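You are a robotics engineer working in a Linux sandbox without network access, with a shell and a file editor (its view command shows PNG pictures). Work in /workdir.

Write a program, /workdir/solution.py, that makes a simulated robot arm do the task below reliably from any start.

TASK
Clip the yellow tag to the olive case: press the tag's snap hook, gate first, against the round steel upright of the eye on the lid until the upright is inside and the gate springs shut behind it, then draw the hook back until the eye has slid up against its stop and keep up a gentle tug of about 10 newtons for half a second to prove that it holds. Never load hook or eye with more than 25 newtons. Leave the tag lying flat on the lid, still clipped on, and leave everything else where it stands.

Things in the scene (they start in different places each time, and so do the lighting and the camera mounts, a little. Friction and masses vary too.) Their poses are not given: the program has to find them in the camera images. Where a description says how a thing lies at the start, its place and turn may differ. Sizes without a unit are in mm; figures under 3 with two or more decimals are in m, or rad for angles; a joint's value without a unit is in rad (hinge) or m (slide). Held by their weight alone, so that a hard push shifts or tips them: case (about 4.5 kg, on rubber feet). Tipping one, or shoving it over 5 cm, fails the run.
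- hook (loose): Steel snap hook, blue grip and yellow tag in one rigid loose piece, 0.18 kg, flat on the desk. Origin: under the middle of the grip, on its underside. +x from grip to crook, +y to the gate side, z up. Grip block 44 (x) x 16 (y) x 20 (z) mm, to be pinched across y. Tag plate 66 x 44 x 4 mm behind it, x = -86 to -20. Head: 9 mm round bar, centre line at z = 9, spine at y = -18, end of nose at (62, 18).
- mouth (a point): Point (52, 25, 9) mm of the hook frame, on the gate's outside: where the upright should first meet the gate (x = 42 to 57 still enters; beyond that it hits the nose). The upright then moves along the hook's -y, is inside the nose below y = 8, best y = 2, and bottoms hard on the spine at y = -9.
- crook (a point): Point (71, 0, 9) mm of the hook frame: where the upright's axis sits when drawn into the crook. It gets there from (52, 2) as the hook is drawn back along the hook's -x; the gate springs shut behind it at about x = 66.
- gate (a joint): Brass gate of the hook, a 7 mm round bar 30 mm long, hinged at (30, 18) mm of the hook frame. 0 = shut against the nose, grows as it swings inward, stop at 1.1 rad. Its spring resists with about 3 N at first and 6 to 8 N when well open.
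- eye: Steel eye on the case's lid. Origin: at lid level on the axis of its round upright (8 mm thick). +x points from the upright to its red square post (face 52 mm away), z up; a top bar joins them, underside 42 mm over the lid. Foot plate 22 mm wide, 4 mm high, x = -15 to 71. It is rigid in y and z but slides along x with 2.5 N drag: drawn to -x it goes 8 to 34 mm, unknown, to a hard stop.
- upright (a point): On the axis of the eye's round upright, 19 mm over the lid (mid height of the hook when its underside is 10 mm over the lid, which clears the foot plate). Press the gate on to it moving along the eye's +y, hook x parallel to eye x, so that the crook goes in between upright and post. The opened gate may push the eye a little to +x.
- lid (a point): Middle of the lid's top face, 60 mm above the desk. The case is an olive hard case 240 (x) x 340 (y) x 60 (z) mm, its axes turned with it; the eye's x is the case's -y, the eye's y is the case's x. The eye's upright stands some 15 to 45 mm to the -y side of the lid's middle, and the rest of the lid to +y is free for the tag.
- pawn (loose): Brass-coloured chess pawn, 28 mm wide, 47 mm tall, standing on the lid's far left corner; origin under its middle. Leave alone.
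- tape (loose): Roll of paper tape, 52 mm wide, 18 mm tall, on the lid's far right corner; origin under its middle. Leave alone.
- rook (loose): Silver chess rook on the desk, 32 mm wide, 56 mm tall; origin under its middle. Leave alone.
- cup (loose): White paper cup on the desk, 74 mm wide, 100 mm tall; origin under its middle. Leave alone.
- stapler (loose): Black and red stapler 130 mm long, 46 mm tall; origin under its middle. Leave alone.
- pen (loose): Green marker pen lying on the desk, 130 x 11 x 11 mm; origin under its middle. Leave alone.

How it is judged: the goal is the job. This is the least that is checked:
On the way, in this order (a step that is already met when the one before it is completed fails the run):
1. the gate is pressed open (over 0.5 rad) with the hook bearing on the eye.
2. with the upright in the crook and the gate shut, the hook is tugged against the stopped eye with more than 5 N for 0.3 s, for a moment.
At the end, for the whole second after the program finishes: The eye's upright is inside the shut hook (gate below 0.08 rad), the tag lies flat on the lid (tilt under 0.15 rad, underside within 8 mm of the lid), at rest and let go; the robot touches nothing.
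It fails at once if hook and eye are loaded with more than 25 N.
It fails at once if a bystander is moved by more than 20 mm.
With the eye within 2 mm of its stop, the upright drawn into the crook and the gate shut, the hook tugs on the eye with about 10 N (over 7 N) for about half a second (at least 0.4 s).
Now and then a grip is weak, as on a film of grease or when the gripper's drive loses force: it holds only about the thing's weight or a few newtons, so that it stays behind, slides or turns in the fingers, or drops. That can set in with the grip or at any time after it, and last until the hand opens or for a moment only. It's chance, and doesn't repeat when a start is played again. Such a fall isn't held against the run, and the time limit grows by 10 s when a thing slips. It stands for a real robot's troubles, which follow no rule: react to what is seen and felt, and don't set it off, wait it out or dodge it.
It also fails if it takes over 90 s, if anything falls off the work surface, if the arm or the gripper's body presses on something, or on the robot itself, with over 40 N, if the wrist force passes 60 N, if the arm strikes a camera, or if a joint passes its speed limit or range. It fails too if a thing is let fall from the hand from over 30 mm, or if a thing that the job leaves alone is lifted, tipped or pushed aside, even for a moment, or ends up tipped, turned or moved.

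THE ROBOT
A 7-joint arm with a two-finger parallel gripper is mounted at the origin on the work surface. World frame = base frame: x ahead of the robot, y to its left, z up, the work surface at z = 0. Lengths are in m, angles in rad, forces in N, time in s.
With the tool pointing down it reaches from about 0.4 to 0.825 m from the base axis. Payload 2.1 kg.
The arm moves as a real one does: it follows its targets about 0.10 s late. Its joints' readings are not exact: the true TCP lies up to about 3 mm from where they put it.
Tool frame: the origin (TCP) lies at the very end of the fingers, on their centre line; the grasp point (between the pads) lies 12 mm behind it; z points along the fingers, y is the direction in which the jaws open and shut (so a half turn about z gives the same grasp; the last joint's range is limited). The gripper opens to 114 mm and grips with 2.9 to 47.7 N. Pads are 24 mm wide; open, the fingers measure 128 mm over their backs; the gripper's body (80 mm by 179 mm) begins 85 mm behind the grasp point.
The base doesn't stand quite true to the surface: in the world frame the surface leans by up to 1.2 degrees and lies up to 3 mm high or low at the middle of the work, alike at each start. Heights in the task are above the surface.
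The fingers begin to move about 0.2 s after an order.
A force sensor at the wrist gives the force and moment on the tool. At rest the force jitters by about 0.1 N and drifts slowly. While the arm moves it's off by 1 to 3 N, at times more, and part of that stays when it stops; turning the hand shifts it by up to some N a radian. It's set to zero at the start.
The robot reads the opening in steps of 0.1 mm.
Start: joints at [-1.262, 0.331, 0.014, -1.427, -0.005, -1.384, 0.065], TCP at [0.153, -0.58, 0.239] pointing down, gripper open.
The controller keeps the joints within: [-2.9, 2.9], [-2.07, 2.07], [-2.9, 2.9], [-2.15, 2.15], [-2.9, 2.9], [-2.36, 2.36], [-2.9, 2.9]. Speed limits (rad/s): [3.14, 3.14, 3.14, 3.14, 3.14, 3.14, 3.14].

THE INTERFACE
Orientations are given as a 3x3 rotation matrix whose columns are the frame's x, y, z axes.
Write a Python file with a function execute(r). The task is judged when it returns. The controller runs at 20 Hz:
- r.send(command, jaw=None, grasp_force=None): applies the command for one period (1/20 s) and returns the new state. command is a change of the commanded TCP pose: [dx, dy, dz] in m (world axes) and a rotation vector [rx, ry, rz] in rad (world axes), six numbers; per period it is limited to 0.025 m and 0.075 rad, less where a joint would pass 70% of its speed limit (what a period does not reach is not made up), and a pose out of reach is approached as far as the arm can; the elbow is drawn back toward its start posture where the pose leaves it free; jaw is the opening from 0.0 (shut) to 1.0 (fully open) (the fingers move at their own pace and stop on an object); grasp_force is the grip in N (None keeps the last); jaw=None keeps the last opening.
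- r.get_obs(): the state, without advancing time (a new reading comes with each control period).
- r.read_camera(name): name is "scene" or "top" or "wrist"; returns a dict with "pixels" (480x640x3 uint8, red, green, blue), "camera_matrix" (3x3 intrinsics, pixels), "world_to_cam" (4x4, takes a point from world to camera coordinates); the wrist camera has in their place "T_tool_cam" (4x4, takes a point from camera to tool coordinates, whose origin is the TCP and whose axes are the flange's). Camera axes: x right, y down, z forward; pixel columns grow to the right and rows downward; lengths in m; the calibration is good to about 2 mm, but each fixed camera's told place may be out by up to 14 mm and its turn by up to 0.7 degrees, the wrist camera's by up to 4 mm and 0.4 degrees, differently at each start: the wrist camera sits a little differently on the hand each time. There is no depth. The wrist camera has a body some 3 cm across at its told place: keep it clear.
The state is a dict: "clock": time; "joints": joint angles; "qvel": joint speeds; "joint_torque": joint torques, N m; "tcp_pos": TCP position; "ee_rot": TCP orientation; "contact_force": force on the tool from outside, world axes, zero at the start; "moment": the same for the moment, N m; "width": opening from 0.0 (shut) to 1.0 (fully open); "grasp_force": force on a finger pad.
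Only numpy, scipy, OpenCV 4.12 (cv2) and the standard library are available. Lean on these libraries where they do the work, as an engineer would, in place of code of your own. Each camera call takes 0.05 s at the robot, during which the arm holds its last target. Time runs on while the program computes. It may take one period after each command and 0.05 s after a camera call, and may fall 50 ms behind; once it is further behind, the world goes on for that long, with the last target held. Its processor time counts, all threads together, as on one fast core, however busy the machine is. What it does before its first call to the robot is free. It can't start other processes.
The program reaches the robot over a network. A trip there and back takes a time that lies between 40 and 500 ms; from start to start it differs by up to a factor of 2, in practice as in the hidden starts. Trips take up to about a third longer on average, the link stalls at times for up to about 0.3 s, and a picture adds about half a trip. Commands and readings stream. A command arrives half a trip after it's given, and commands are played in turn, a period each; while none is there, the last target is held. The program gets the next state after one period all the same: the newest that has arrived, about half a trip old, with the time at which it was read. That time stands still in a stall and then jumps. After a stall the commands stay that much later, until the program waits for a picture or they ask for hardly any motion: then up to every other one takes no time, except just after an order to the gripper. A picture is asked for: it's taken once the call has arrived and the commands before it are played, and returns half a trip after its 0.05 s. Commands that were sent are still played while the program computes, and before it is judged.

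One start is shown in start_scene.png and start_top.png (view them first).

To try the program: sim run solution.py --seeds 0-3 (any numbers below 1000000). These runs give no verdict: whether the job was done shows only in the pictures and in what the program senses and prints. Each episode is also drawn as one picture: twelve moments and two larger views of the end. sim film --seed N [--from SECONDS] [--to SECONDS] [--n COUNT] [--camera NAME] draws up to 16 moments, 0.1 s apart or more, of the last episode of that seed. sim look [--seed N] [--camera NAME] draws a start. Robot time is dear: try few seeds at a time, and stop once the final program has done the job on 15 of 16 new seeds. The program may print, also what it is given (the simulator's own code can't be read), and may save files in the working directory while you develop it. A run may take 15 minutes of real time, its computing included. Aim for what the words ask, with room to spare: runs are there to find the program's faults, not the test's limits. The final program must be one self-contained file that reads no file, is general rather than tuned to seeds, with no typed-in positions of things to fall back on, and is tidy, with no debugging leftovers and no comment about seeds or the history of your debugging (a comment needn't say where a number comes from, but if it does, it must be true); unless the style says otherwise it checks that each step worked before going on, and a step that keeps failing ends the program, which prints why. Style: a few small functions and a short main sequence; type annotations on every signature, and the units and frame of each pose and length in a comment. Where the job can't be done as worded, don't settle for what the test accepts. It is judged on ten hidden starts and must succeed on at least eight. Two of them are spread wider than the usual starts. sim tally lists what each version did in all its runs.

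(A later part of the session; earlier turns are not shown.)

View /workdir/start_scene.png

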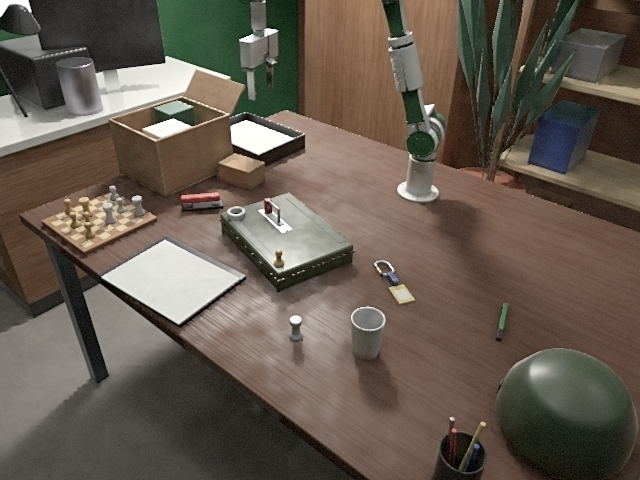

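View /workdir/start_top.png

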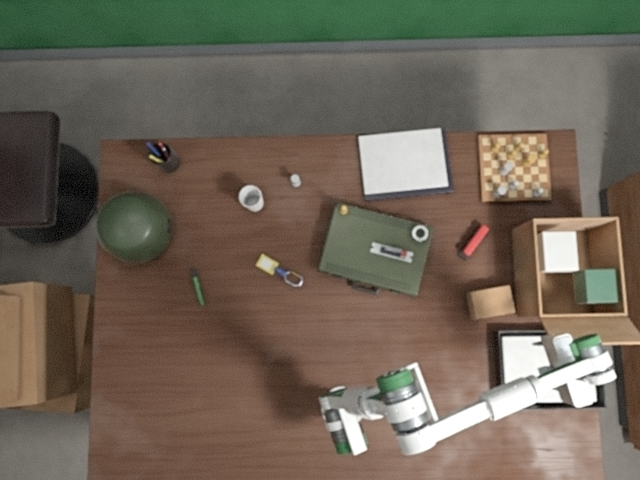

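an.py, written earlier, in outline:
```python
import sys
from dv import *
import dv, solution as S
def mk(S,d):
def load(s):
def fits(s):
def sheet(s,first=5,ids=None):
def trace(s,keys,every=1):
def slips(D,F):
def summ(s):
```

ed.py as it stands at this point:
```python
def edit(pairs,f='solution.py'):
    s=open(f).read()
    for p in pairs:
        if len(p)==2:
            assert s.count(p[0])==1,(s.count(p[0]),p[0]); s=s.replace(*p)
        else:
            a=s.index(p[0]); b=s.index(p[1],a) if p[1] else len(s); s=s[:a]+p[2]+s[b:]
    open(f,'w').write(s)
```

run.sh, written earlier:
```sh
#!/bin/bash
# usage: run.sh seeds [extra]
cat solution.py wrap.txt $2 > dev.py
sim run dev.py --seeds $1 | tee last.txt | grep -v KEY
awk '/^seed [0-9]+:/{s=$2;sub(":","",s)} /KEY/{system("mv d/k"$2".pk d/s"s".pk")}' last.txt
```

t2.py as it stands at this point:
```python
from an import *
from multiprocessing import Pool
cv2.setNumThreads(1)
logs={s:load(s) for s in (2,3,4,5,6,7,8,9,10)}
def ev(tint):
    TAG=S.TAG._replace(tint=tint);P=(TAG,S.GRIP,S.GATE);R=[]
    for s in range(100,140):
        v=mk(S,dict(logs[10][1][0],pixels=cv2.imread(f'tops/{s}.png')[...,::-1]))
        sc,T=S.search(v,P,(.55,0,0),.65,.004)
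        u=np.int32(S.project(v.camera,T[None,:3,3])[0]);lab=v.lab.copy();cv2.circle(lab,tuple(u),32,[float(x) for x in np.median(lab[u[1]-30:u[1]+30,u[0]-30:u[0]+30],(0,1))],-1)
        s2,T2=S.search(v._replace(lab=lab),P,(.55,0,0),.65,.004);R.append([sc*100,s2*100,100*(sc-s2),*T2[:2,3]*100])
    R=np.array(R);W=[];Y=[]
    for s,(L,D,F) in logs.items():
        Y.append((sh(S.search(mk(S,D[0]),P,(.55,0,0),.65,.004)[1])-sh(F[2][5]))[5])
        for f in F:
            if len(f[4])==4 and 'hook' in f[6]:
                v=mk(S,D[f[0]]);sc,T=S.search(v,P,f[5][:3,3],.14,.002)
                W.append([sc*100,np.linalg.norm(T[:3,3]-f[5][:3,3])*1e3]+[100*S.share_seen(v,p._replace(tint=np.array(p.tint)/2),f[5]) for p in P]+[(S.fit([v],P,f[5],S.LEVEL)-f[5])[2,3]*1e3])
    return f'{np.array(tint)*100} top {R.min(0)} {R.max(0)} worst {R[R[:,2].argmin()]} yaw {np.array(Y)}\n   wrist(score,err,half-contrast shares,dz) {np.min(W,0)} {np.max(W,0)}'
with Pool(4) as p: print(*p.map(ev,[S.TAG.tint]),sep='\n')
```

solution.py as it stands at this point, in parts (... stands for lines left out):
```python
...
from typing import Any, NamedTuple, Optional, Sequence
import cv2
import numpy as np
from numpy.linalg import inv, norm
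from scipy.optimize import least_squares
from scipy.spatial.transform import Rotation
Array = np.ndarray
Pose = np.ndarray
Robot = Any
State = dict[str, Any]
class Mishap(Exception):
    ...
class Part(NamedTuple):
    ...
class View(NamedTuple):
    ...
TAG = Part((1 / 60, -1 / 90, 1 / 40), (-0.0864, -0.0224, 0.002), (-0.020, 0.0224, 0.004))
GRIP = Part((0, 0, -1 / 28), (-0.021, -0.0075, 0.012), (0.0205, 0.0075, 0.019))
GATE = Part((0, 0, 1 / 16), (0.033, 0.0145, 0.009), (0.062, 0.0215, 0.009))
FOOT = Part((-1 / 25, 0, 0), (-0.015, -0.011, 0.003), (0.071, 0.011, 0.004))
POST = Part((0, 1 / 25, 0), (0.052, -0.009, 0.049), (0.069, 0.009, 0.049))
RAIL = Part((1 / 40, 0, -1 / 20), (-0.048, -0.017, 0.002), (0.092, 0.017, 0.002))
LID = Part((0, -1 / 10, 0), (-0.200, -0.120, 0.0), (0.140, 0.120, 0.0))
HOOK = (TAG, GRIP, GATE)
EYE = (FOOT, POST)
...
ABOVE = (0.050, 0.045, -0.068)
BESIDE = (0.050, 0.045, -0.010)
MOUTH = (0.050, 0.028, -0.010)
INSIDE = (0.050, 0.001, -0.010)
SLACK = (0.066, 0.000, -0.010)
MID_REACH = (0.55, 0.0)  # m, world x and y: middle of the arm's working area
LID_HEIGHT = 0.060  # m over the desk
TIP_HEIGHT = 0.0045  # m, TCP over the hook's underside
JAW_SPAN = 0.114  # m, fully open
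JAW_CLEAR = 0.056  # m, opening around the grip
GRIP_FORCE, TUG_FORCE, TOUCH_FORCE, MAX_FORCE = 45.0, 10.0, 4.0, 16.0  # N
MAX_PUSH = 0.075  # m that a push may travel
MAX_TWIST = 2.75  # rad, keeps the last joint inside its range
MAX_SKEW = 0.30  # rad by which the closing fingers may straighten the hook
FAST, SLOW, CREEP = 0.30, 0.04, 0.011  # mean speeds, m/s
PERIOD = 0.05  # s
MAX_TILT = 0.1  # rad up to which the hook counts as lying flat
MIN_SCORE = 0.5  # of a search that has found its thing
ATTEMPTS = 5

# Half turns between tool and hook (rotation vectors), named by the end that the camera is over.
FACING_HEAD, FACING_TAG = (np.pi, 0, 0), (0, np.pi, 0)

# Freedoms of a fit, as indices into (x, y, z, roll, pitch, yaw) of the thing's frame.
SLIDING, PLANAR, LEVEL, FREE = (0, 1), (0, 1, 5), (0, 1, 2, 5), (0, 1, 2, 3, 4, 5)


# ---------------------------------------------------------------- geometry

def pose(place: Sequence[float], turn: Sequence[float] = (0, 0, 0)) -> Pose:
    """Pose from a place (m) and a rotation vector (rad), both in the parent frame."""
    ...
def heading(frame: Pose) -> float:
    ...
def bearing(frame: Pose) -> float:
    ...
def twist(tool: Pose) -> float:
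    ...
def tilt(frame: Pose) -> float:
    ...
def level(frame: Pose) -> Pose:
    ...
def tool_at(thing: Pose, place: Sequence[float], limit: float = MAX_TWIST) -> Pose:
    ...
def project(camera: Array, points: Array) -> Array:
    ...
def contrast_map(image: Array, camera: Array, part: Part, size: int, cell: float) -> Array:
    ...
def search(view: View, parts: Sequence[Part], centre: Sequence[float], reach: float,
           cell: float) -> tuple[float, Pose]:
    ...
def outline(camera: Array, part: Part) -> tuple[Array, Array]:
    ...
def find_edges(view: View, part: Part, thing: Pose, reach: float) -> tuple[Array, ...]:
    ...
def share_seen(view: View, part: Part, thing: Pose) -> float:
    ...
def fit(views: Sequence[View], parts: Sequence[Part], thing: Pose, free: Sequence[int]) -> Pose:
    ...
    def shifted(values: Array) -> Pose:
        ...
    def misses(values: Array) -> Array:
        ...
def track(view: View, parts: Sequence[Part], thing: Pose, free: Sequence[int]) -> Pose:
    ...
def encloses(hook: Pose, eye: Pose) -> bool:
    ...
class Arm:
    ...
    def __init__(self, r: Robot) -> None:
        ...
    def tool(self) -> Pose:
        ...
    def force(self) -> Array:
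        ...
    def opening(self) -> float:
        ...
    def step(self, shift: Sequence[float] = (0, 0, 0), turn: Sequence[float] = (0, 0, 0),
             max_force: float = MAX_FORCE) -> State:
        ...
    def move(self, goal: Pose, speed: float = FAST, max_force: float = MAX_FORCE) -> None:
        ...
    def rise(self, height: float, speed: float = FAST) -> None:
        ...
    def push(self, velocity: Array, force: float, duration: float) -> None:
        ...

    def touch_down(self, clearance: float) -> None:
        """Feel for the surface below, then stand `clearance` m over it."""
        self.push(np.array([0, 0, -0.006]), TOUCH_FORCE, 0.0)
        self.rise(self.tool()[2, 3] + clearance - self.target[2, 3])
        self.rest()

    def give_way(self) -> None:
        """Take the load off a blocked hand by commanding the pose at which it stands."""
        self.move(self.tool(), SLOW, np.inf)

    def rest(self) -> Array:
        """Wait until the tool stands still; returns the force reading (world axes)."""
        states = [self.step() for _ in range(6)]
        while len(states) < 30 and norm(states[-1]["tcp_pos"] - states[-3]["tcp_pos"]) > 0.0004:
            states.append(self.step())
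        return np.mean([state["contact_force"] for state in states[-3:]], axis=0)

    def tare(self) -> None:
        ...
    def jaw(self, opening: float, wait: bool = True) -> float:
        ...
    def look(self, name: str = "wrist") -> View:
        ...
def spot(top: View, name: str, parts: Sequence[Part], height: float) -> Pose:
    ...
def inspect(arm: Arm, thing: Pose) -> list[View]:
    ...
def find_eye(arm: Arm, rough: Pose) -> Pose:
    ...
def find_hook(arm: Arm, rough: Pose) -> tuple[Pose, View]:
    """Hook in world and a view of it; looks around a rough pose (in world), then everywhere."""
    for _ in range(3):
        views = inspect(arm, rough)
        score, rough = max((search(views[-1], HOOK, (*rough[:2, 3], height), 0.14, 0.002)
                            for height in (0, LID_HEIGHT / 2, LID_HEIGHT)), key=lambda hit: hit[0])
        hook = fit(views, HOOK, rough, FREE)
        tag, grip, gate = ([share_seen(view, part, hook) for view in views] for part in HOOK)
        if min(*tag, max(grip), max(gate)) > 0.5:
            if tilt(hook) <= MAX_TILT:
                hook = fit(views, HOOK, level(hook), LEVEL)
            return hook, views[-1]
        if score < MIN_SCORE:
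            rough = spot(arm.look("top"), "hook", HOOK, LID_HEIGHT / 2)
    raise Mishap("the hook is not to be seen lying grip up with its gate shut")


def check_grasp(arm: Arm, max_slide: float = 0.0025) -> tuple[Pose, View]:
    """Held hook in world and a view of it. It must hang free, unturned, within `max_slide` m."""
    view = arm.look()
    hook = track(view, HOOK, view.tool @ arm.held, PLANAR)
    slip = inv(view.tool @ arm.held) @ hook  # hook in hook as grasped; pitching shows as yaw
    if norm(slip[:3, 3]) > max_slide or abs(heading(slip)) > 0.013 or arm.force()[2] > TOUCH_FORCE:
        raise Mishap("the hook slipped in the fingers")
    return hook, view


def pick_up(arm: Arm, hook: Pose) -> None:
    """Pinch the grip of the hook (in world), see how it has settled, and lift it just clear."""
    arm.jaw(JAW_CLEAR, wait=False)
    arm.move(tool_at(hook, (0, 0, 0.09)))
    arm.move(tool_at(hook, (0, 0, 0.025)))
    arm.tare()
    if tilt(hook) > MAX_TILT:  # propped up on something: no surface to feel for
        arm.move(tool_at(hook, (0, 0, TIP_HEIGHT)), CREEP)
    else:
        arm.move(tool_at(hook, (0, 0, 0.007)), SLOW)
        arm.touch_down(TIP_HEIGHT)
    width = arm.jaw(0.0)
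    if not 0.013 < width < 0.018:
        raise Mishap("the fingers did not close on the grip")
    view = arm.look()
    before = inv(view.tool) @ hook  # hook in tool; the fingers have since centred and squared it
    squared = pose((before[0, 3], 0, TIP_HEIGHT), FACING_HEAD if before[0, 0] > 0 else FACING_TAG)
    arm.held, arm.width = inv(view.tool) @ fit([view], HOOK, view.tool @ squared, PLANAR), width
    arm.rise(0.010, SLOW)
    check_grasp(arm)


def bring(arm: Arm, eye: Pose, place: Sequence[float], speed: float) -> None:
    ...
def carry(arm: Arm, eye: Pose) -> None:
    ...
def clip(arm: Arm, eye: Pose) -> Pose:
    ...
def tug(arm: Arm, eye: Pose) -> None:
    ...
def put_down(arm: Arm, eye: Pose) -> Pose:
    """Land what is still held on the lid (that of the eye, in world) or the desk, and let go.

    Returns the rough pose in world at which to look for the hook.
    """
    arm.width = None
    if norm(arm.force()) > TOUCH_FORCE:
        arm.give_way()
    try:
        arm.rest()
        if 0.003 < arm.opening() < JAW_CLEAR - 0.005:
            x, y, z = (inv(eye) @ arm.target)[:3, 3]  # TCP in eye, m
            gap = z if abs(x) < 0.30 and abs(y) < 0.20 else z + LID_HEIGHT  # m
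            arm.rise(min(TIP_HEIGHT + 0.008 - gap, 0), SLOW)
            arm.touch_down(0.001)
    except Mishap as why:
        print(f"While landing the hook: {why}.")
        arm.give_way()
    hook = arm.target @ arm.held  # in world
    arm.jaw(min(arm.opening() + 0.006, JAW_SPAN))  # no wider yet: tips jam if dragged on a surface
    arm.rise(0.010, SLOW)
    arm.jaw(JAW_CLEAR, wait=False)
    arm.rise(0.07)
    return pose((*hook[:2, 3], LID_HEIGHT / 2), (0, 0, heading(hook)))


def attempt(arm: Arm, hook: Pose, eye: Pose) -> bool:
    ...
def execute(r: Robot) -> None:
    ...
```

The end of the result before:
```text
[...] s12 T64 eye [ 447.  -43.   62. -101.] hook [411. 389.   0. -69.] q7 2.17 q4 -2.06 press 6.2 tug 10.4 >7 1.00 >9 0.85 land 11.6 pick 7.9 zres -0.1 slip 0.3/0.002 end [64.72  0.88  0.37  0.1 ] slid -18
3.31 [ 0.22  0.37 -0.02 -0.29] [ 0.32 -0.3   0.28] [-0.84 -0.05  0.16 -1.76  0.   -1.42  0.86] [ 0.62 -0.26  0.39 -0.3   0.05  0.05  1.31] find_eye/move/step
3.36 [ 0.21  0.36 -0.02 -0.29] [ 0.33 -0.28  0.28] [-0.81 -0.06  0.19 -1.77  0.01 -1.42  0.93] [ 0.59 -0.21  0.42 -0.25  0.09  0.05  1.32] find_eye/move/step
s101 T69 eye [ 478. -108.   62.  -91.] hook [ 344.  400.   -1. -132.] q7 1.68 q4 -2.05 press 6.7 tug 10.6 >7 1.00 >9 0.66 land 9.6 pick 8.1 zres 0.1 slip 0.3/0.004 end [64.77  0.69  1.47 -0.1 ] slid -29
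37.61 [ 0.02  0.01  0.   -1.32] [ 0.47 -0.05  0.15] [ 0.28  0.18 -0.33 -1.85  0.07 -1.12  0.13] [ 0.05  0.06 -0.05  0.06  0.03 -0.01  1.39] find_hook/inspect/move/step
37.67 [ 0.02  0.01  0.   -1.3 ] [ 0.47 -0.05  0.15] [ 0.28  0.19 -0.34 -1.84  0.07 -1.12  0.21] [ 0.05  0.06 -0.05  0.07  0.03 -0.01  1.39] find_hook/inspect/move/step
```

```bash
cd /workdir; python3 an.py "fits(2005);trace(2005,['pick_up/jaw/','pick_up/rise','pick_up/check','clip/'],3);L,D,F=load(2005);sheet(2005,ids=sorted({f[0] for f in F if 'attempt' in f[6]})[:8])" | sed 's/c \[[^]]*\]//' | head -90; sim film --seed 2007 --from 17 --to 32 --n 16 --camera wrist
```

View /workdir/m.png

```text
 5   8.1 find_eye                     [ 544.6 -194.1   61.8    0.     0.   -82.2] d [ 0.2  1.   1.8  0.   0.  -2.2] [0.94, 1.0]
 8  13.5 find_hook                    [ 370.6  435.2   -1.2    0.7   -1.9 -124.9] d [ 0.7  0.5 -1.2  0.7 -1.9  0.1] [1.0, 1.0, 1.0]
 8  13.5 find_hook                    [ 370.7  435.2   -2.7    0.     0.  -124.9] d [ 0.   0.  -1.5  0.   0.   0. ] [1.0, 1.0, 1.0]
 9  22.6 attempt/pick_up              [ 368.6  434.1   -3.2    0.     0.  -108.3] d [ 1.7 -1.6  0.   0.   0.  -0.3] [0.11, 0.98, 1.0]
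11  23.8 attempt/pick_up/check_grasp/track [ 368.5  433.4    6.6    0.    -0.  -108. ] d [ 0.  -0.1  0.   0.   0.   0.4] [0.15, 0.98, 1.0]
12  29.9 attempt/carry/check_grasp/track [ 493.1 -152.   130.     0.    -0.   -82.5] d [-0.9  0.   0.   0.   0.  -0.2] [0.16, 0.98, 0.79]
14  32.2 attempt/clip/check_grasp/track [ 492.9 -151.8   71.1   -0.1    0.   -82.5] d [-1.   0.1  0.   0.   0.  -0.3] [0.16, 0.99, 0.82]
14  32.2 attempt/clip/track           [ 544.5 -193.1   61.8    0.     0.   -82.2] d [-1.  0.  0.  0.  0.  0.] [0.58, 0.67]
15  36.3 attempt/clip/check_grasp/track [ 529.1 -150.6   71.    -0.9   -0.2  -83. ] d [-0.7 -0.   0.  -0.   0.  -0.1] [0.13, 0.98, 0.04]
20  42.7 find_hook                    [ 523.2 -147.1   59.9    2.8    0.4 -114.7] d [ 0.4 -0.2 -0.1  2.8  0.4  0.3] [0.92, 1.0, 1.0]
20  42.7 find_hook                    [ 523.  -146.9   60.2    0.     0.  -115. ] d [-0.  -0.3  0.3  0.   0.  -0.2] [0.92, 1.0, 1.0]
20  42.7 track                        [ 545.6 -199.5   61.8    0.     0.   -82.2] d [-0.5 -0.   0.   0.   0.   0. ] [0.89, 0.86]
21  49.0 attempt/pick_up              [ 521.5 -146.4   61.6    0.    -0.  -115. ] d [ 0.2 -1.7  0.   0.   0.  -0. ] [0.11, 0.9, 1.0]
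22  50.0 attempt/pick_up/check_grasp/track [ 521.4 -146.4   71.4    0.    -0.  -114.7] d [ 0.  -0.1  0.   0.   0.   0.3] [0.13, 0.9, 1.0]
23  51.7 attempt/clip/check_grasp/track [ 494.7 -156.2   73.1    0.1   -0.1  -82. ] d [-0.1 -0.1  0.   0.   0.   0.2] [0.11, 0.99, 1.0]
23  51.7 attempt/clip/track           [ 545.2 -199.4   61.8    0.     0.   -82.2] d [-0.2 -0.   0.   0.   0.   0. ] [0.57, 0.67]
27  56.5 attempt/clip/check_grasp/track [ 537.7 -150.    72.     0.    -0.   -82.1] d [-0.1 -0.   0.  -0.   0.   0.1] [0.11, 0.99, 1.0]
27  56.5 attempt/clip/track           [ 546.2 -206.    61.8    0.     0.   -82.2] d [ 0.7 -0.1  0.   0.   0.   0. ] [0.83, 0.91]
31  61.2 attempt/tug/check_grasp/track [ 533.9 -119.9   72.4    0.1   -0.5  -82. ] d [-0.1  0.   0.  -0.   0.  -0.1] [0.12, 1.0, 1.0]
31  61.2 attempt/tug/track            [ 543.4 -185.7   61.8    0.     0.   -82.2] d [-0.5  0.3  0.   0.   0.   0. ] [0.82, 0.67]
34  69.4 find_hook                    [ 534.4 -120.    60.7    0.8   -0.3  -82.1] d [-0.3  0.   0.7  0.8 -0.3 -2.1] [0.91, 1.0, 1.0]
34  69.4 find_hook                    [ 534.4 -120.    60.4    0.     0.   -82.1] d [-0.  -0.  -0.4  0.   0.  -0. ] [0.91, 1.0, 1.0]
34  69.4 track                        [ 543.5 -184.9   61.8    0.     0.   -82.2] d [ 0.8 -0.1  0.   0.   0.   0. ] [0.83, 0.92]
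21.37  p [-646.4  -88.   -60.9] F [ 0.1  0.1 -0.3] w 56.0 g 0 attempt/pick_up/jaw/step
21.52  p [-646.5  -87.9  -60.8] F [-0.1  0.  -0.5] w 56.0 g 0 attempt/pick_up/jaw/step
21.67  p [-646.6  -87.8  -60.7] F [ 0.1 -0.1 -0.3] w 48.6 g 0 attempt/pick_up/jaw/step
21.82  p [-646.8  -87.6  -60.6] F [-0.1  0.1 -0.2] w 29.1 g 0 attempt/pick_up/jaw/step
21.97  p [-647.5  -87.   -60.5] F [-1.6 -1.2 -1.5] w 15.8 g 45 attempt/pick_up/jaw/step
22.62  p [-647.2  -87.3  -60.5] F [-0.1  0.1 -1.5] w 15.8 g 45 attempt/pick_up/rise/move/step
22.77  p [-646.9  -87.6  -60.4] F [-0.2  0.2 -2.3] w 15.8 g 45 attempt/pick_up/rise/move/step
22.93  p [-645.7  -88.6  -57.1] F [ 0.  -0.3 -1.9] w 15.8 g 45 attempt/pick_up/rise/move/step
23.07  p [-645.   -89.3  -52.4] F [ 0.1 -0.  -1.6] w 15.8 g 45 attempt/pick_up/check_grasp/look/rest/step
23.23  p [-646.1  -88.   -51.1] F [ 0.2  0.1 -2.1] w 15.8 g 45 attempt/pick_up/check_grasp/look/rest/step
31.57  p [-51.9 -43.5  16.1] F [ 0.1  0.2 -2. ] w 15.8 g 45 attempt/clip/check_grasp/look/rest/step
31.73  p [-51.9 -43.5  14.7] F [ 0.1  0.3 -1.9] w 15.8 g 45 attempt/clip/check_grasp/look/rest/step
32.47  p [-52.  -43.7  13.9] F [ 0.1  0.1 -2. ] w 15.8 g 45 attempt/clip/tare/rest/step
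32.62  p [-51.9 -43.6  14.3] F [ 0.2  0.4 -1.9] w 15.8 g 45 attempt/clip/tare/rest/step
32.77  p [-51.9 -43.6  14.5] F [ 0.2  0.1 -1.8] w 15.8 g 45 attempt/clip/bring/move/step
32.92  p [-51.9 -43.4  14.6] F [ 0.   0.3 -1.9] w 15.8 g 45 attempt/clip/bring/move/step
33.07  p [-53.  -42.5  14.8] F [ 0.1 -0.1 -1.7] w 15.8 g 45 attempt/clip/bring/move/step
33.22  p [-53.  -33.5  15.2] F [-0.2 -0.  -1.9] w 15.8 g 45 attempt/clip/bring/move/step
33.37  p [-52.8 -27.9  15.3] F [-0.  -0.4 -0.3] w 15.8 g 45 attempt/clip/bring/move/step
33.52  p [-52.8 -27.9  15.3] F [ 0.2 -0.9  0.3] w 15.8 g 45 attempt/clip/bring/move/step
33.67  p [-52.7 -27.3  15.1] F [-0.7 -2.1  1.8] w 15.8 g 45 attempt/clip/bring/move/step
33.82  p [-52.6 -25.   15.2] F [-0.2 -1.1  2.1] w 15.8 g 45 attempt/clip/bring/move/step
33.97  p [-52.6 -23.7  15.1] F [-0.4 -2.1  3. ] w 15.8 g 45 attempt/clip/bring/move/step
34.12  p [-52.6 -23.3  14.8] F [-1.4 -3.9  4.9] w 15.8 g 45 attempt/clip/bring/move/step
34.27  p [-52.3 -22.6  14.6] F [-2.1 -5.3  6.1] w 15.8 g 45 attempt/clip/bring/move/step
34.42  p [-51.8 -21.3  14.6] F [-2.5 -6.   6.5] w 15.8 g 45 attempt/clip/bring/move/step
34.57  p [-51.2 -19.8  14.6] F [-3.  -6.6  7.2] w 15.8 g 45 attempt/clip/bring/move/step
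34.72  p [-49.7 -18.8  14.5] F [-2.7 -7.   6.5] w 15.8 g 45 attempt/clip/bring/move/step
34.87  p [-48.7 -17.2  14.4] F [-2.4 -7.9  6. ] w 15.8 g 45 attempt/clip/bring/move/step
35.02  p [-48.5 -15.4  14.2] F [-2.4 -7.6  6.2] w 15.8 g 45 attempt/clip/bring/move/step
35.17  p [-48.3 -13.7  14. ] F [-2.2 -8.2  6.2] w 15.8 g 45 attempt/clip/bring/move/step
35.32  p [-48.2 -12.3  13.9] F [-2.1 -8.5  6.1] w 15.8 g 45 attempt/clip/bring/move/step
35.47  p [-48.4 -11.   13.6] F [-2.2 -8.4  5.6] w 15.8 g 45 attempt/clip/bring/move/step
35.62  p [-48.5  -9.8  13.6] F [-2.7 -8.5  6. ] w 15.8 g 45 attempt/clip/bring/move/step
35.77  p [-48.6  -8.5  13.7] F [-2.5 -8.6  5.4] w 15.8 g 45 attempt/clip/bring/move/step
35.92  p [-48.7  -7.8  13.8] F [-2.2 -8.   5.6] w 15.8 g 45 attempt/clip/check_grasp/look/rest/step
36.07  p [-48.6  -7.7  13.7] F [-2.7 -8.4  5.7] w 15.8 g 45 attempt/clip/check_grasp/look/rest/step
47.89  p [-49.5 -15.3   4.1] F [ 0.  -0.  -0.1] w 56.0 g 0 attempt/pick_up/jaw/step
48.04  p [-49.5 -15.2   4.1] F [0.2 0.1 0.2] w 56.0 g 0 attempt/pick_up/jaw/step
48.19  p [-49.5 -15.1   4.2] F [ 0.2  0.1 -0.4] w 42.4 g 0 attempt/pick_up/jaw/step
48.34  p [-49.5 -15.1   4.2] F [ 0.1 -0.  -0.1] w 22.4 g 0 attempt/pick_up/jaw/step
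48.49  p [-49.4 -15.    4.3] F [ 0.1 -0.4 -0.3] w 15.8 g 45 attempt/pick_up/jaw/step
49.15  p [-49.5 -15.    4.3] F [ 0.1 -0.1 -1.3] w 15.8 g 45 attempt/pick_up/rise/move/step
49.30  p [-49.6 -15.    4.9] F [ 0.2  0.6 -2.2] w 15.8 g 45 attempt/pick_up/rise/move/step
49.45  p [-50.3 -17.3  10.5] F [-0.2 -0.3 -1.6] w 15.8 g 45 attempt/pick_up/check_grasp/look/rest/step
49.60  p [-49.4 -14.9  13.9] F [-0.   0.5 -1.8] w 15.8 g 45 attempt/pick_up/check_grasp/look/rest/step
49.75  p [-49.6 -15.3  13.9] F [-0.1 -0.3 -1.9] w 15.8 g 45 attempt/pick_up/check_grasp/look/rest/step
50.97  p [-43.4 -39.5  16.8] F [-0.2 -0.3 -2.1] w 15.8 g 45 attempt/clip/check_grasp/look/rest/step
51.12  p [-43.6 -41.2  16.4] F [ 0.   0.5 -2. ] w 15.8 g 45 attempt/clip/check_grasp/look/rest/step
51.27  p [-43.8 -41.7  15.8] F [ 0.2  0.4 -1.8] w 15.8 g 45 attempt/clip/check_grasp/look/rest/step
51.42  p [-43.8 -42.5  15.7] F [-0.2  0.5 -1.9] w 15.8 g 45 attempt/clip/check_grasp/look/rest/step
51.99  p [-44.4 -43.   15. ] F [-0.1  0.3 -2.1] w 15.8 g 45 attempt/clip/tare/rest/step
52.14  p [-44.4 -43.2  14.7] F [ 0.1  0.3 -2.1] w 15.8 g 45 attempt/clip/tare/rest/step
52.29  p [-44.5 -43.6  14.4] F [-0.1  0.2 -2.1] w 15.8 g 45 attempt/clip/bring/move/step
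52.44  p [-44.9 -44.1  13.6] F [ 0.1 -0.3 -2.1] w 15.8 g 45 attempt/clip/bring/move/step
52.59  p [-45.3 -40.2  13.6] F [ 0.4  0.3 -1.8] w 15.8 g 45 attempt/clip/bring/move/step
52.74  p [-43.7 -29.7  14.4] F [ 0.1  0.3 -2. ] w 15.8 g 45 attempt/clip/bring/move/step
52.89  p [-44.3 -26.7  14.4] F [-0.1  0.2 -2.3] w 15.8 g 45 attempt/clip/bring/move/step
53.04  p [-45.1 -25.9  14.5] F [-0.1  0.3 -2.1] w 15.8 g 45 attempt/clip/bring/move/step
53.19  p [-44.9 -25.4  14.6] F [ 0.1 -0.1 -1.9] w 15.8 g 45 attempt/clip/bring/move/step
53.34  p [-44.7 -24.4  14.7] F [ 0.2 -0.1 -2.3] w 15.8 g 45 attempt/clip/bring/move/step
53.49  p [-44.7 -23.5  14.6] F [ 0.2  0.3 -1.7] w 15.8 g 45 attempt/clip/bring/move/step
53.64  p [-45.1 -23.4  14.6] F [ 0.1 -1.1 -2. ] w 15.8 g 45 attempt/clip/bring/move/step
53.79  p [-44.8 -22.9  13.9] F [-0.6 -3.7 -1.8] w 15.8 g 45 attempt/clip/bring/move/step
53.94  p [-44.9 -20.   13.8] F [-1.  -4.2 -1.9] w 15.8 g 45 attempt/clip/bring/move/step
54.09  p [-44.7 -17.   13.8] F [-1.  -5.1 -2.3] w 15.8 g 45 attempt/clip/bring/move/step
54.24  p [-44.2 -14.6  13.7] F [-1.5 -5.5 -1.9] w 15.8 g 45 attempt/clip/bring/move/step
picture: /workdir/pics/part_1_2007.png
```

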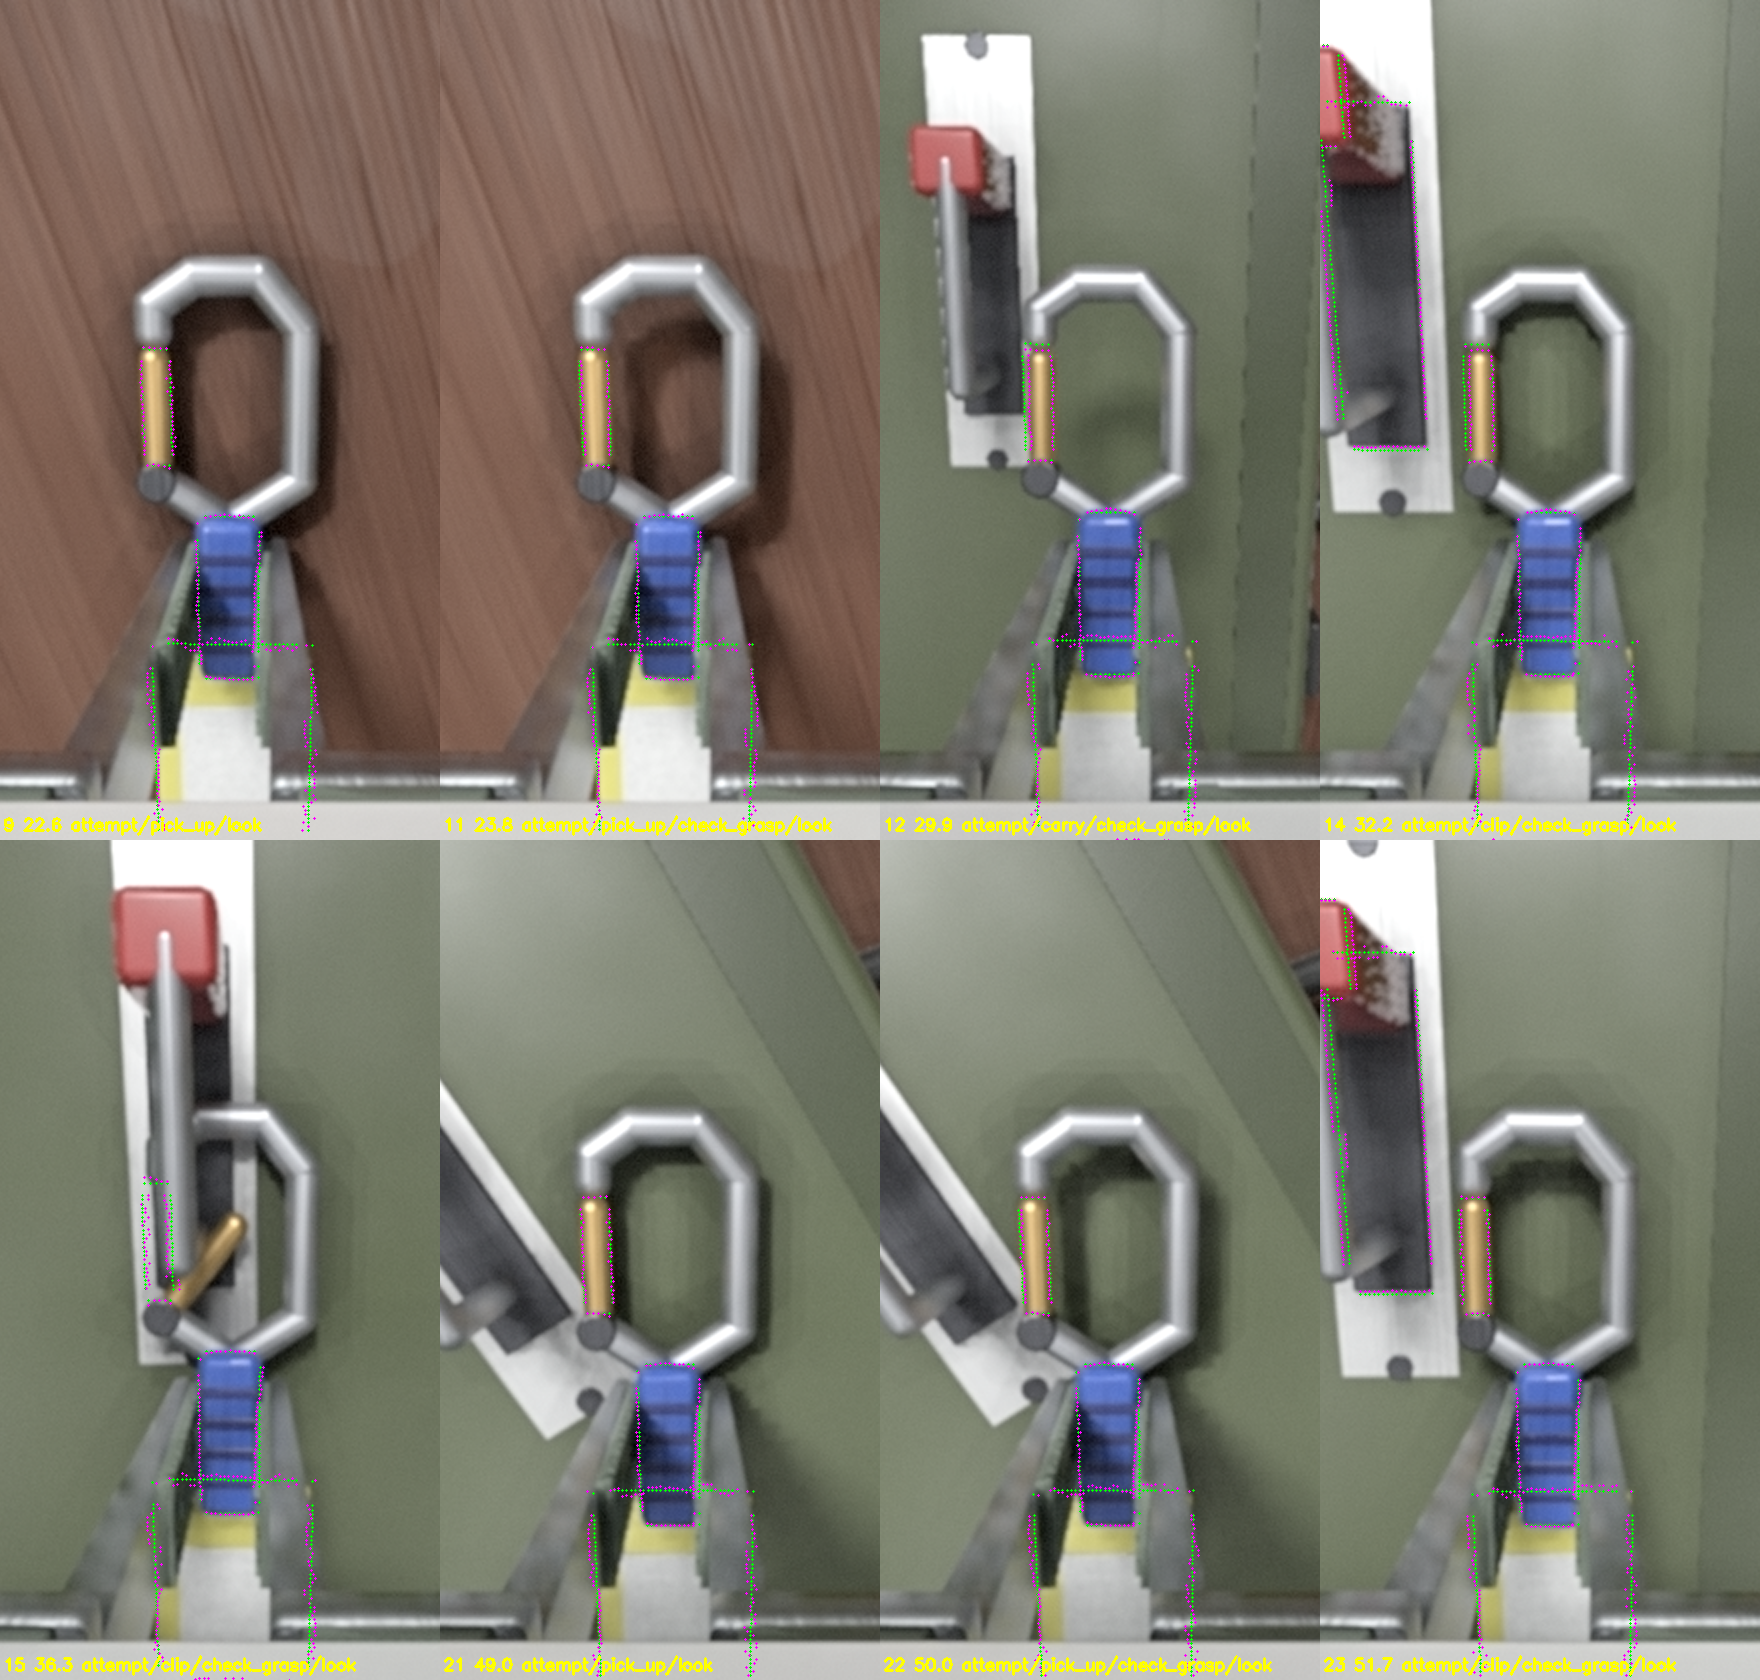

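```bash
cd /workdir; cat > t4.py <<'E'
from an import *
SP=S.Part((0,0,-1/12),(.033,-.0225,.009),(.067,-.0135,.009));CR=S.Part((0,0,-1/12),(.075,-.007,.009),(.084,.007,.009))
SP2=SP._replace(tint=(1/100,0,-1/14));CR2=CR._replace(tint=(1/100,0,-1/14))
for name,P,fr in (('hook',S.HOOK,(0,4)),('steel',S.HOOK+(SP,CR),(0,4)),('steelL',S.HOOK+(SP2,CR2),(0,4)),('crook',S.HOOK+(CR,),(0,4)),('gg',(S.GRIP,S.GATE),(0,4))):
  print(name)
  for s in (2,3,4,5,6,7,8,9,10,11,12,101,2005):
    L,D,F=load(s);R=[]
    for f in F:
        v=mk(S,D[f[0]])
        pit=lambda:sh(np.linalg.inv(v.tool@H)@S.fit([v],P,v.tool@H,fr))[4]
        if f[6].endswith('pick_up'):
            H=np.linalg.inv(v.tool)@S.fit([v],S.HOOK,f[5],S.PLANAR);p0=pit();R.append('(%.1f)'%p0)
        if 'check_grasp' in f[6]: R.append('%.1f'%(pit()-p0))
    print('  ',s,*R)
E
python3 t4.py
```

View /workdir/pics/part_1_2007.png

```text
hook
   2 (0.3) 0.5 0.8 0.4 0.1 1.2
   3 (0.1) -0.4 -0.1 -0.3 0.1 -0.1
   4 (-0.8) 0.1 -0.6 -1.2 -1.3 1.7
   5 (0.6) -0.1 0.2 -0.5 0.6 0.2
   6 (-4.9) 0.0 (-4.0) 0.0 -0.1 -0.0 -0.0 -0.2
   7 (0.1) -0.2 -1.2 0.0 0.8 0.7
   8 (0.6) 0.2 0.0 -0.7 -0.2
   9 (0.4) 0.1 0.4 (0.3) -0.0 -0.1 -0.3 0.2
   10 (-0.3) -0.0 -0.2 (-0.3) 0.1 -0.6 -0.7 3.9
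   11 (-0.6) 0.3 -0.8 -0.7 (-0.2) -0.0 0.1 0.0 0.2
   12 (0.6) -0.4 -0.9 -1.4 -0.1 (0.0) -0.2
   101 (-0.8) 0.5 -0.3 (0.4) -1.0 -0.8 -0.6 -0.6
   2005 (0.0) -1.2 10.3 10.5 -1.4 (0.0) -1.0 -1.3 -0.7 -0.4
steel
   2 (0.8) 0.1 0.6 0.5 -0.2 0.8
   3 (0.2) -0.3 0.3 -0.3 0.1 -0.2
   4 (2.0) 0.5 0.0 -2.9 -3.7 -0.5
   5 (2.4) 0.1 -1.3 -2.1 -0.7 -1.1
   6 (-5.0) -0.0 (-4.1) 0.1 -0.0 -0.1 0.0 -0.1
   7 (-0.1) -0.4 -1.6 0.1 0.9 0.8
   8 (0.1) 0.2 -0.4 -0.2 0.2
   9 (-0.2) 0.2 0.5 (0.2) -0.0 -0.1 -0.2 0.0
   10 (-0.2) 0.4 0.1 (-0.0) -0.1 -0.1 -1.0 4.1
   11 (0.7) -0.2 -0.7 0.4 (1.6) -0.3 0.2 -1.2 -1.2
   12 (-0.2) -0.9 -1.0 -1.6 0.7 (-0.1) -0.3
   101 (-0.5) 0.4 -0.3 (0.4) -0.7 -0.5 -0.5 -0.6
   2005 (0.7) -0.8 11.1 11.1 -0.9 (1.3) -0.5 -1.8 -1.2 -1.3
steelL
   2 (0.7) 0.1 0.6 0.4 -0.1 1.0
   3 (0.2) -0.5 0.1 -0.3 0.2 -0.1
   4 (0.9) -0.2 -2.1 -2.8 -2.7 0.3
   5 (1.7) 0.1 -0.8 -1.4 -0.2 -0.7
   6 (-4.9) -0.1 (-4.0) -0.0 -0.1 0.1 0.0 -0.1
   7 (0.2) -0.0 -0.6 -0.3 0.6 0.5
   8 (0.5) 0.0 -0.5 -0.3 0.4
   9 (-0.0) 0.0 1.5 (0.5) -0.5 0.7 -0.3 0.4
   10 (0.0) -0.0 -0.8 (-0.3) 0.1 -0.6 -0.8 4.2
   11 (0.7) -0.2 -1.7 -0.2 (1.6) -0.7 -0.2 -1.0 -1.2
   12 (-0.5) -0.4 0.1 -0.8 1.3 (0.0) -0.5
   101 (-0.4) 0.1 -0.5 (0.5) -1.1 -0.7 -0.2 -0.3
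   2005 (0.9) -0.9 10.6 11.3 -2.1 (1.2) -0.4 -2.0 -1.1 -1.4
crook
   2 (0.6) 0.2 0.5 0.5 -0.2 0.9
   3 (0.2) -0.2 0.0 -0.3 0.0 -0.1
   4 (1.1) -0.4 0.2 -2.9 -3.2 -0.2
   5 (1.9) 0.1 -1.3 -1.8 -0.7 -1.1
   6 (-5.0) 0.0 (-4.1) 0.1 -0.0 -0.1 0.1 -0.1
   7 (-0.0) -0.4 -1.5 0.1 1.0 0.9
   8 (0.1) 0.2 -0.4 -0.3 0.2
   9 (-0.1) 0.3 0.6 (0.3) -0.2 -0.2 -0.2 0.2
   10 (-0.3) 0.4 -0.0 (-0.3) -0.1 -0.1 -0.8 3.9
   11 (-0.1) 0.2 -0.5 -0.2 (0.7) 0.1 0.0 -1.0 -0.8
   12 (-0.0) -0.9 -1.0 -1.6 0.6 (0.0) -0.2
   101 (-0.8) 0.5 -0.3 (0.3) -0.8 -0.5 -0.5 -0.6
   2005 (0.3) -1.1 11.2 11.3 -1.7 (0.7) -0.9 -1.9 -1.4 -1.0
gg
   2 (0.8) 0.3 0.7 0.6 0.3 1.3
   3 (0.5) -0.3 0.3 -0.4 0.6 0.5
   4 (-0.2) 0.2 -1.2 -2.0 -2.2 1.8
   5 (0.6) 0.4 0.7 -1.1 1.8 0.5
   6 (0.7) 0.3 (0.6) 0.2 0.1 0.1 1.8 1.9
   7 (-0.1) -0.4 -1.9 -0.5 1.1 1.0
   8 (1.4) 0.4 0.4 -0.9 -0.2
   9 (1.1) -0.1 0.5 (1.0) 0.1 0.4 0.2 0.3
   10 (-0.0) -0.4 -0.5 (0.2) 0.1 -0.4 -1.4 4.4
   11 (-0.1) 0.6 -1.4 -2.2 (-0.3) -0.0 -0.0 0.1 0.1
   12 (0.7) -0.3 -1.7 -2.9 -0.2 (0.6) -1.1
   101 (-1.0) 0.2 0.2 (0.8) -1.9 -1.0 -0.7 -0.8
   2005 (0.6) -1.4 10.4 10.7 -0.3 (0.3) -1.1 -1.7 -0.2 -0.1
```

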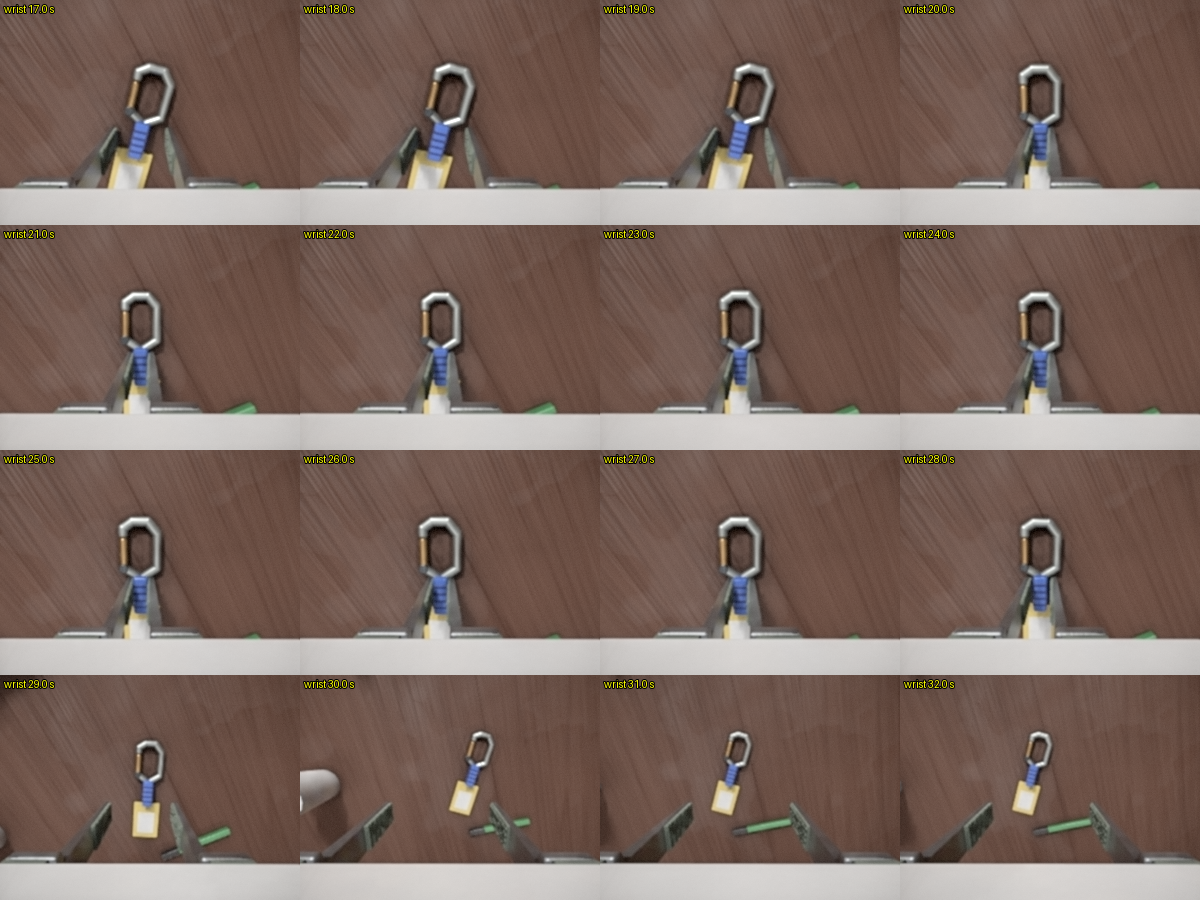

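```bash
cd /workdir; python3 - <<'E'
from ed import edit
edit([
("    hook = track(view, HOOK, view.tool @ arm.held, PLANAR)\n","    return hook, view\n",'''    grasped = view.tool @ arm.held  # hook in world if it has not slipped
    hook = track(view, HOOK, grasped, PLANAR)
    slip = inv(grasped) @ hook  # hook in `grasped`
    pitch = tilt(inv(grasped) @ fit([view], (GRIP, GATE), grasped, PITCHING))
    turned = pitch > 0.085 or abs(heading(slip)) > 0.015
    if turned or norm(slip[:3, 3]) > max_slide or arm.force()[2] > TOUCH_FORCE:
        raise Mishap("the hook slipped in the fingers")
'''),
("SLIDING, PLANAR, LEVEL, FREE = (0, 1), (0, 1, 5), (0, 1, 2, 5), (0, 1, 2, 3, 4, 5)","SLIDING, PITCHING, PLANAR, LEVEL, FREE = (0, 1), (0, 4), (0, 1, 5), (0, 1, 2, 5), range(6)"),
("    def give_way(","    def rest(",'''    def give_way(self) -> None:
        """Yield to whatever pushes on the hand until the load is off."""
        for _ in range(round(3 / PERIOD)):
            if norm(self.force()) > 2.5:
                self.step(self.force() * YIELD * PERIOD, max_force=np.inf)

'''),
("PERIOD = 0.05","YIELD = 0.002  # m/s for each N when giving way\nPERIOD = 0.05"),
("    if norm(arm.force()) > TOUCH_FORCE:\n        arm.give_way()\n","    arm.give_way()\n"),
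("    width = arm.jaw(0.0)\n","    for opening in np.geomspace(JAW_CLEAR, 0.012, 20):  # a snap would jolt the last joint\n        arm.jaw(opening, wait=False)\n    width = arm.jaw(0.0)  # m\n"),
])
E
python3 an.py "
L,D,F=load(10);R=[]
for s in range(100,140):
    v=mk(S,dict(D[0],pixels=cv2.imread(f'tops/{s}.png')[...,::-1]));T=S.search(v,S.HOOK,(.55,0,0),.65,.004)[1]
    yy,xx=np.nonzero((v.lab[...,1]<-8)&(v.lab[...,1]<-.6*v.lab[...,2]));P=np.c_[xx,yy,xx*0+1]@np.linalg.inv((v.camera@T)[:,[0,1,3]]).T;P=P[:,:2]/P[:,2:];R.append(np.hypot(*P.T).min()*1e3)
print(np.sort(R))"
./run.sh 2005,2007; python3 an.py "summ(2005);summ(2007);trace(2005,['pick_up/jaw'],2)" | head -22
```

```text
[103.7 117.9 120.9 130.4 132.4 135.5 141.7 151.3 152.  158.5 162.8 165.2 165.9 166.3 171.2 172.  182.3 196.2 196.7 197.8 202.6 206.4 207.  215.8 219.3 222.8 226.9 227.2 232.1 233.4 237.7 240.8 241.2
 248.1 258.5 277.5 285.4 318.6 323.8 361. ]
seed 2005: ran (52.3 s, 2.18 s of it while the program computed)
  peaks (forces smoothed over 0.04 s; joint_speed as a share of its limit): {'wrist_N': 10.81, 'joint_speed': 0.42}
  printed:
    The eye is at its stop and holds a tug of 10.0 N.
    Done: the tag is clipped on, tested and lying flat on the lid.
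seed 2007: ran (48.27 s, 2.26 s of it while the program computed)
  peaks (forces smoothed over 0.04 s; joint_speed as a share of its limit): {'wrist_N': 10.91, 'joint_speed': 0.38}
  printed:
    The eye is at its stop and holds a tug of 9.8 N.
    Done: the tag is clipped on, tested and lying flat on the lid.
seed 2005 drawn, picture: /workdir/pics/film_34_2005.png
seed 2007 drawn, picture: /workdir/pics/film_34_2007.png
2 run
s2005 T50 eye [ 545. -194.   62.  -82.] hook [ 371.  435.   -1. -125.] q7 2.76 q4 -2.00 press 6.4 tug 10.0 >7 0.90 >9 0.65 land 6.8 pick 7.6 zres -0.1 slip 0.3/0.005 end [66.2  0.2  1.3 -0.1] slid -9
s2007 T46 eye [ 449. -134.   60.  -90.] hook [ 417.  338.   -3. -133.] q7 2.83 q4 -2.05 press 6.8 tug 10.4 >7 0.90 >9 0.60 land 8.2 pick 9.7 zres 0.0 slip 0.5/0.008 end [66.8 -0.2  2.5 -0.3] slid -26
21.28 c [0. 0. 0.] p [-646.5  -87.9  -61. ] F [ 0.1 -0.  -0.6] w 56.0 g 0 attempt/pick_up/jaw
21.38 c [0. 0. 0.] p [-646.6  -87.8  -60.9] F [ 0.1  0.  -0.3] w 56.0 g 0 attempt/pick_up/jaw
21.48 c [0. 0. 0.] p [-646.7  -87.7  -60.8] F [ 0.3  0.2 -0.5] w 56.0 g 0 attempt/pick_up/jaw
21.58 c [0. 0. 0.] p [-646.7  -87.7  -60.7] F [ 0.4  0.2 -0.2] w 56.0 g 0 attempt/pick_up/jaw
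21.68 c [0. 0. 0.] p [-646.8  -87.6  -60.7] F [ 0.2 -0.1 -0.7] w 50.6 g 0 attempt/pick_up/jaw
21.78 c [0. 0. 0.] p [-646.8  -87.6  -60.6] F [ 0.1  0.3 -0.4] w 43.3 g 0 attempt/pick_up/jaw
21.88 c [0. 0. 0.] p [-646.9  -87.5  -60.6] F [0.  0.2 0.1] w 36.8 g 0 attempt/pick_up/jaw
21.98 c [0. 0. 0.] p [-647.   -87.4  -60.5] F [-0.1  0.1 -0.3] w 31.2 g 0 attempt/pick_up/jaw
22.08 c [0. 0. 0.] p [-647.1  -87.6  -60.5] F [-0.3 -0.7 -0.3] w 26.4 g 0 attempt/pick_up/jaw
22.18 c [0. 0. 0.] p [-646.9  -88.5  -60.5] F [-0.2 -0.5 -0.5] w 22.5 g 2 attempt/pick_up/jaw
22.28 c [0. 0. 0.] p [-646.6  -88.   -60.5] F [ 0.3 -0.3  0. ] w 19.0 g 1 attempt/pick_up/jaw
22.38 c [0. 0. 0.] p [-646.7  -87.6  -60.5] F [-0.1 -0.3 -0.3] w 16.2 g 1 attempt/pick_up/jaw/step
22.48 c [0. 0. 0.] p [-646.7  -87.5  -60.5] F [ 0.3 -0.   0.2] w 15.8 g 45 attempt/pick_up/jaw/step
22.58 c [0. 0. 0.] p [-646.7  -87.4  -60.5] F [-0.  -0.3  0.3] w 15.8 g 45 attempt/pick_up/jaw/step
22.68 c [0. 0. 0.] p [-646.7  -87.4  -60.5] F [ 0.4 -0.1  0.5] w 15.8 g 45 attempt/pick_up/jaw/step
22.78 c [0. 0. 0.] p [-646.8  -87.4  -60.5] F [ 0.2 -0.2  0.7] w 15.8 g 45 attempt/pick_up/jaw/step
22.88 c [0. 0. 0.] p [-646.8  -87.4  -60.5] F [ 0.2 -0.2  1.2] w 15.8 g 45 attempt/pick_up/jaw/step
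```

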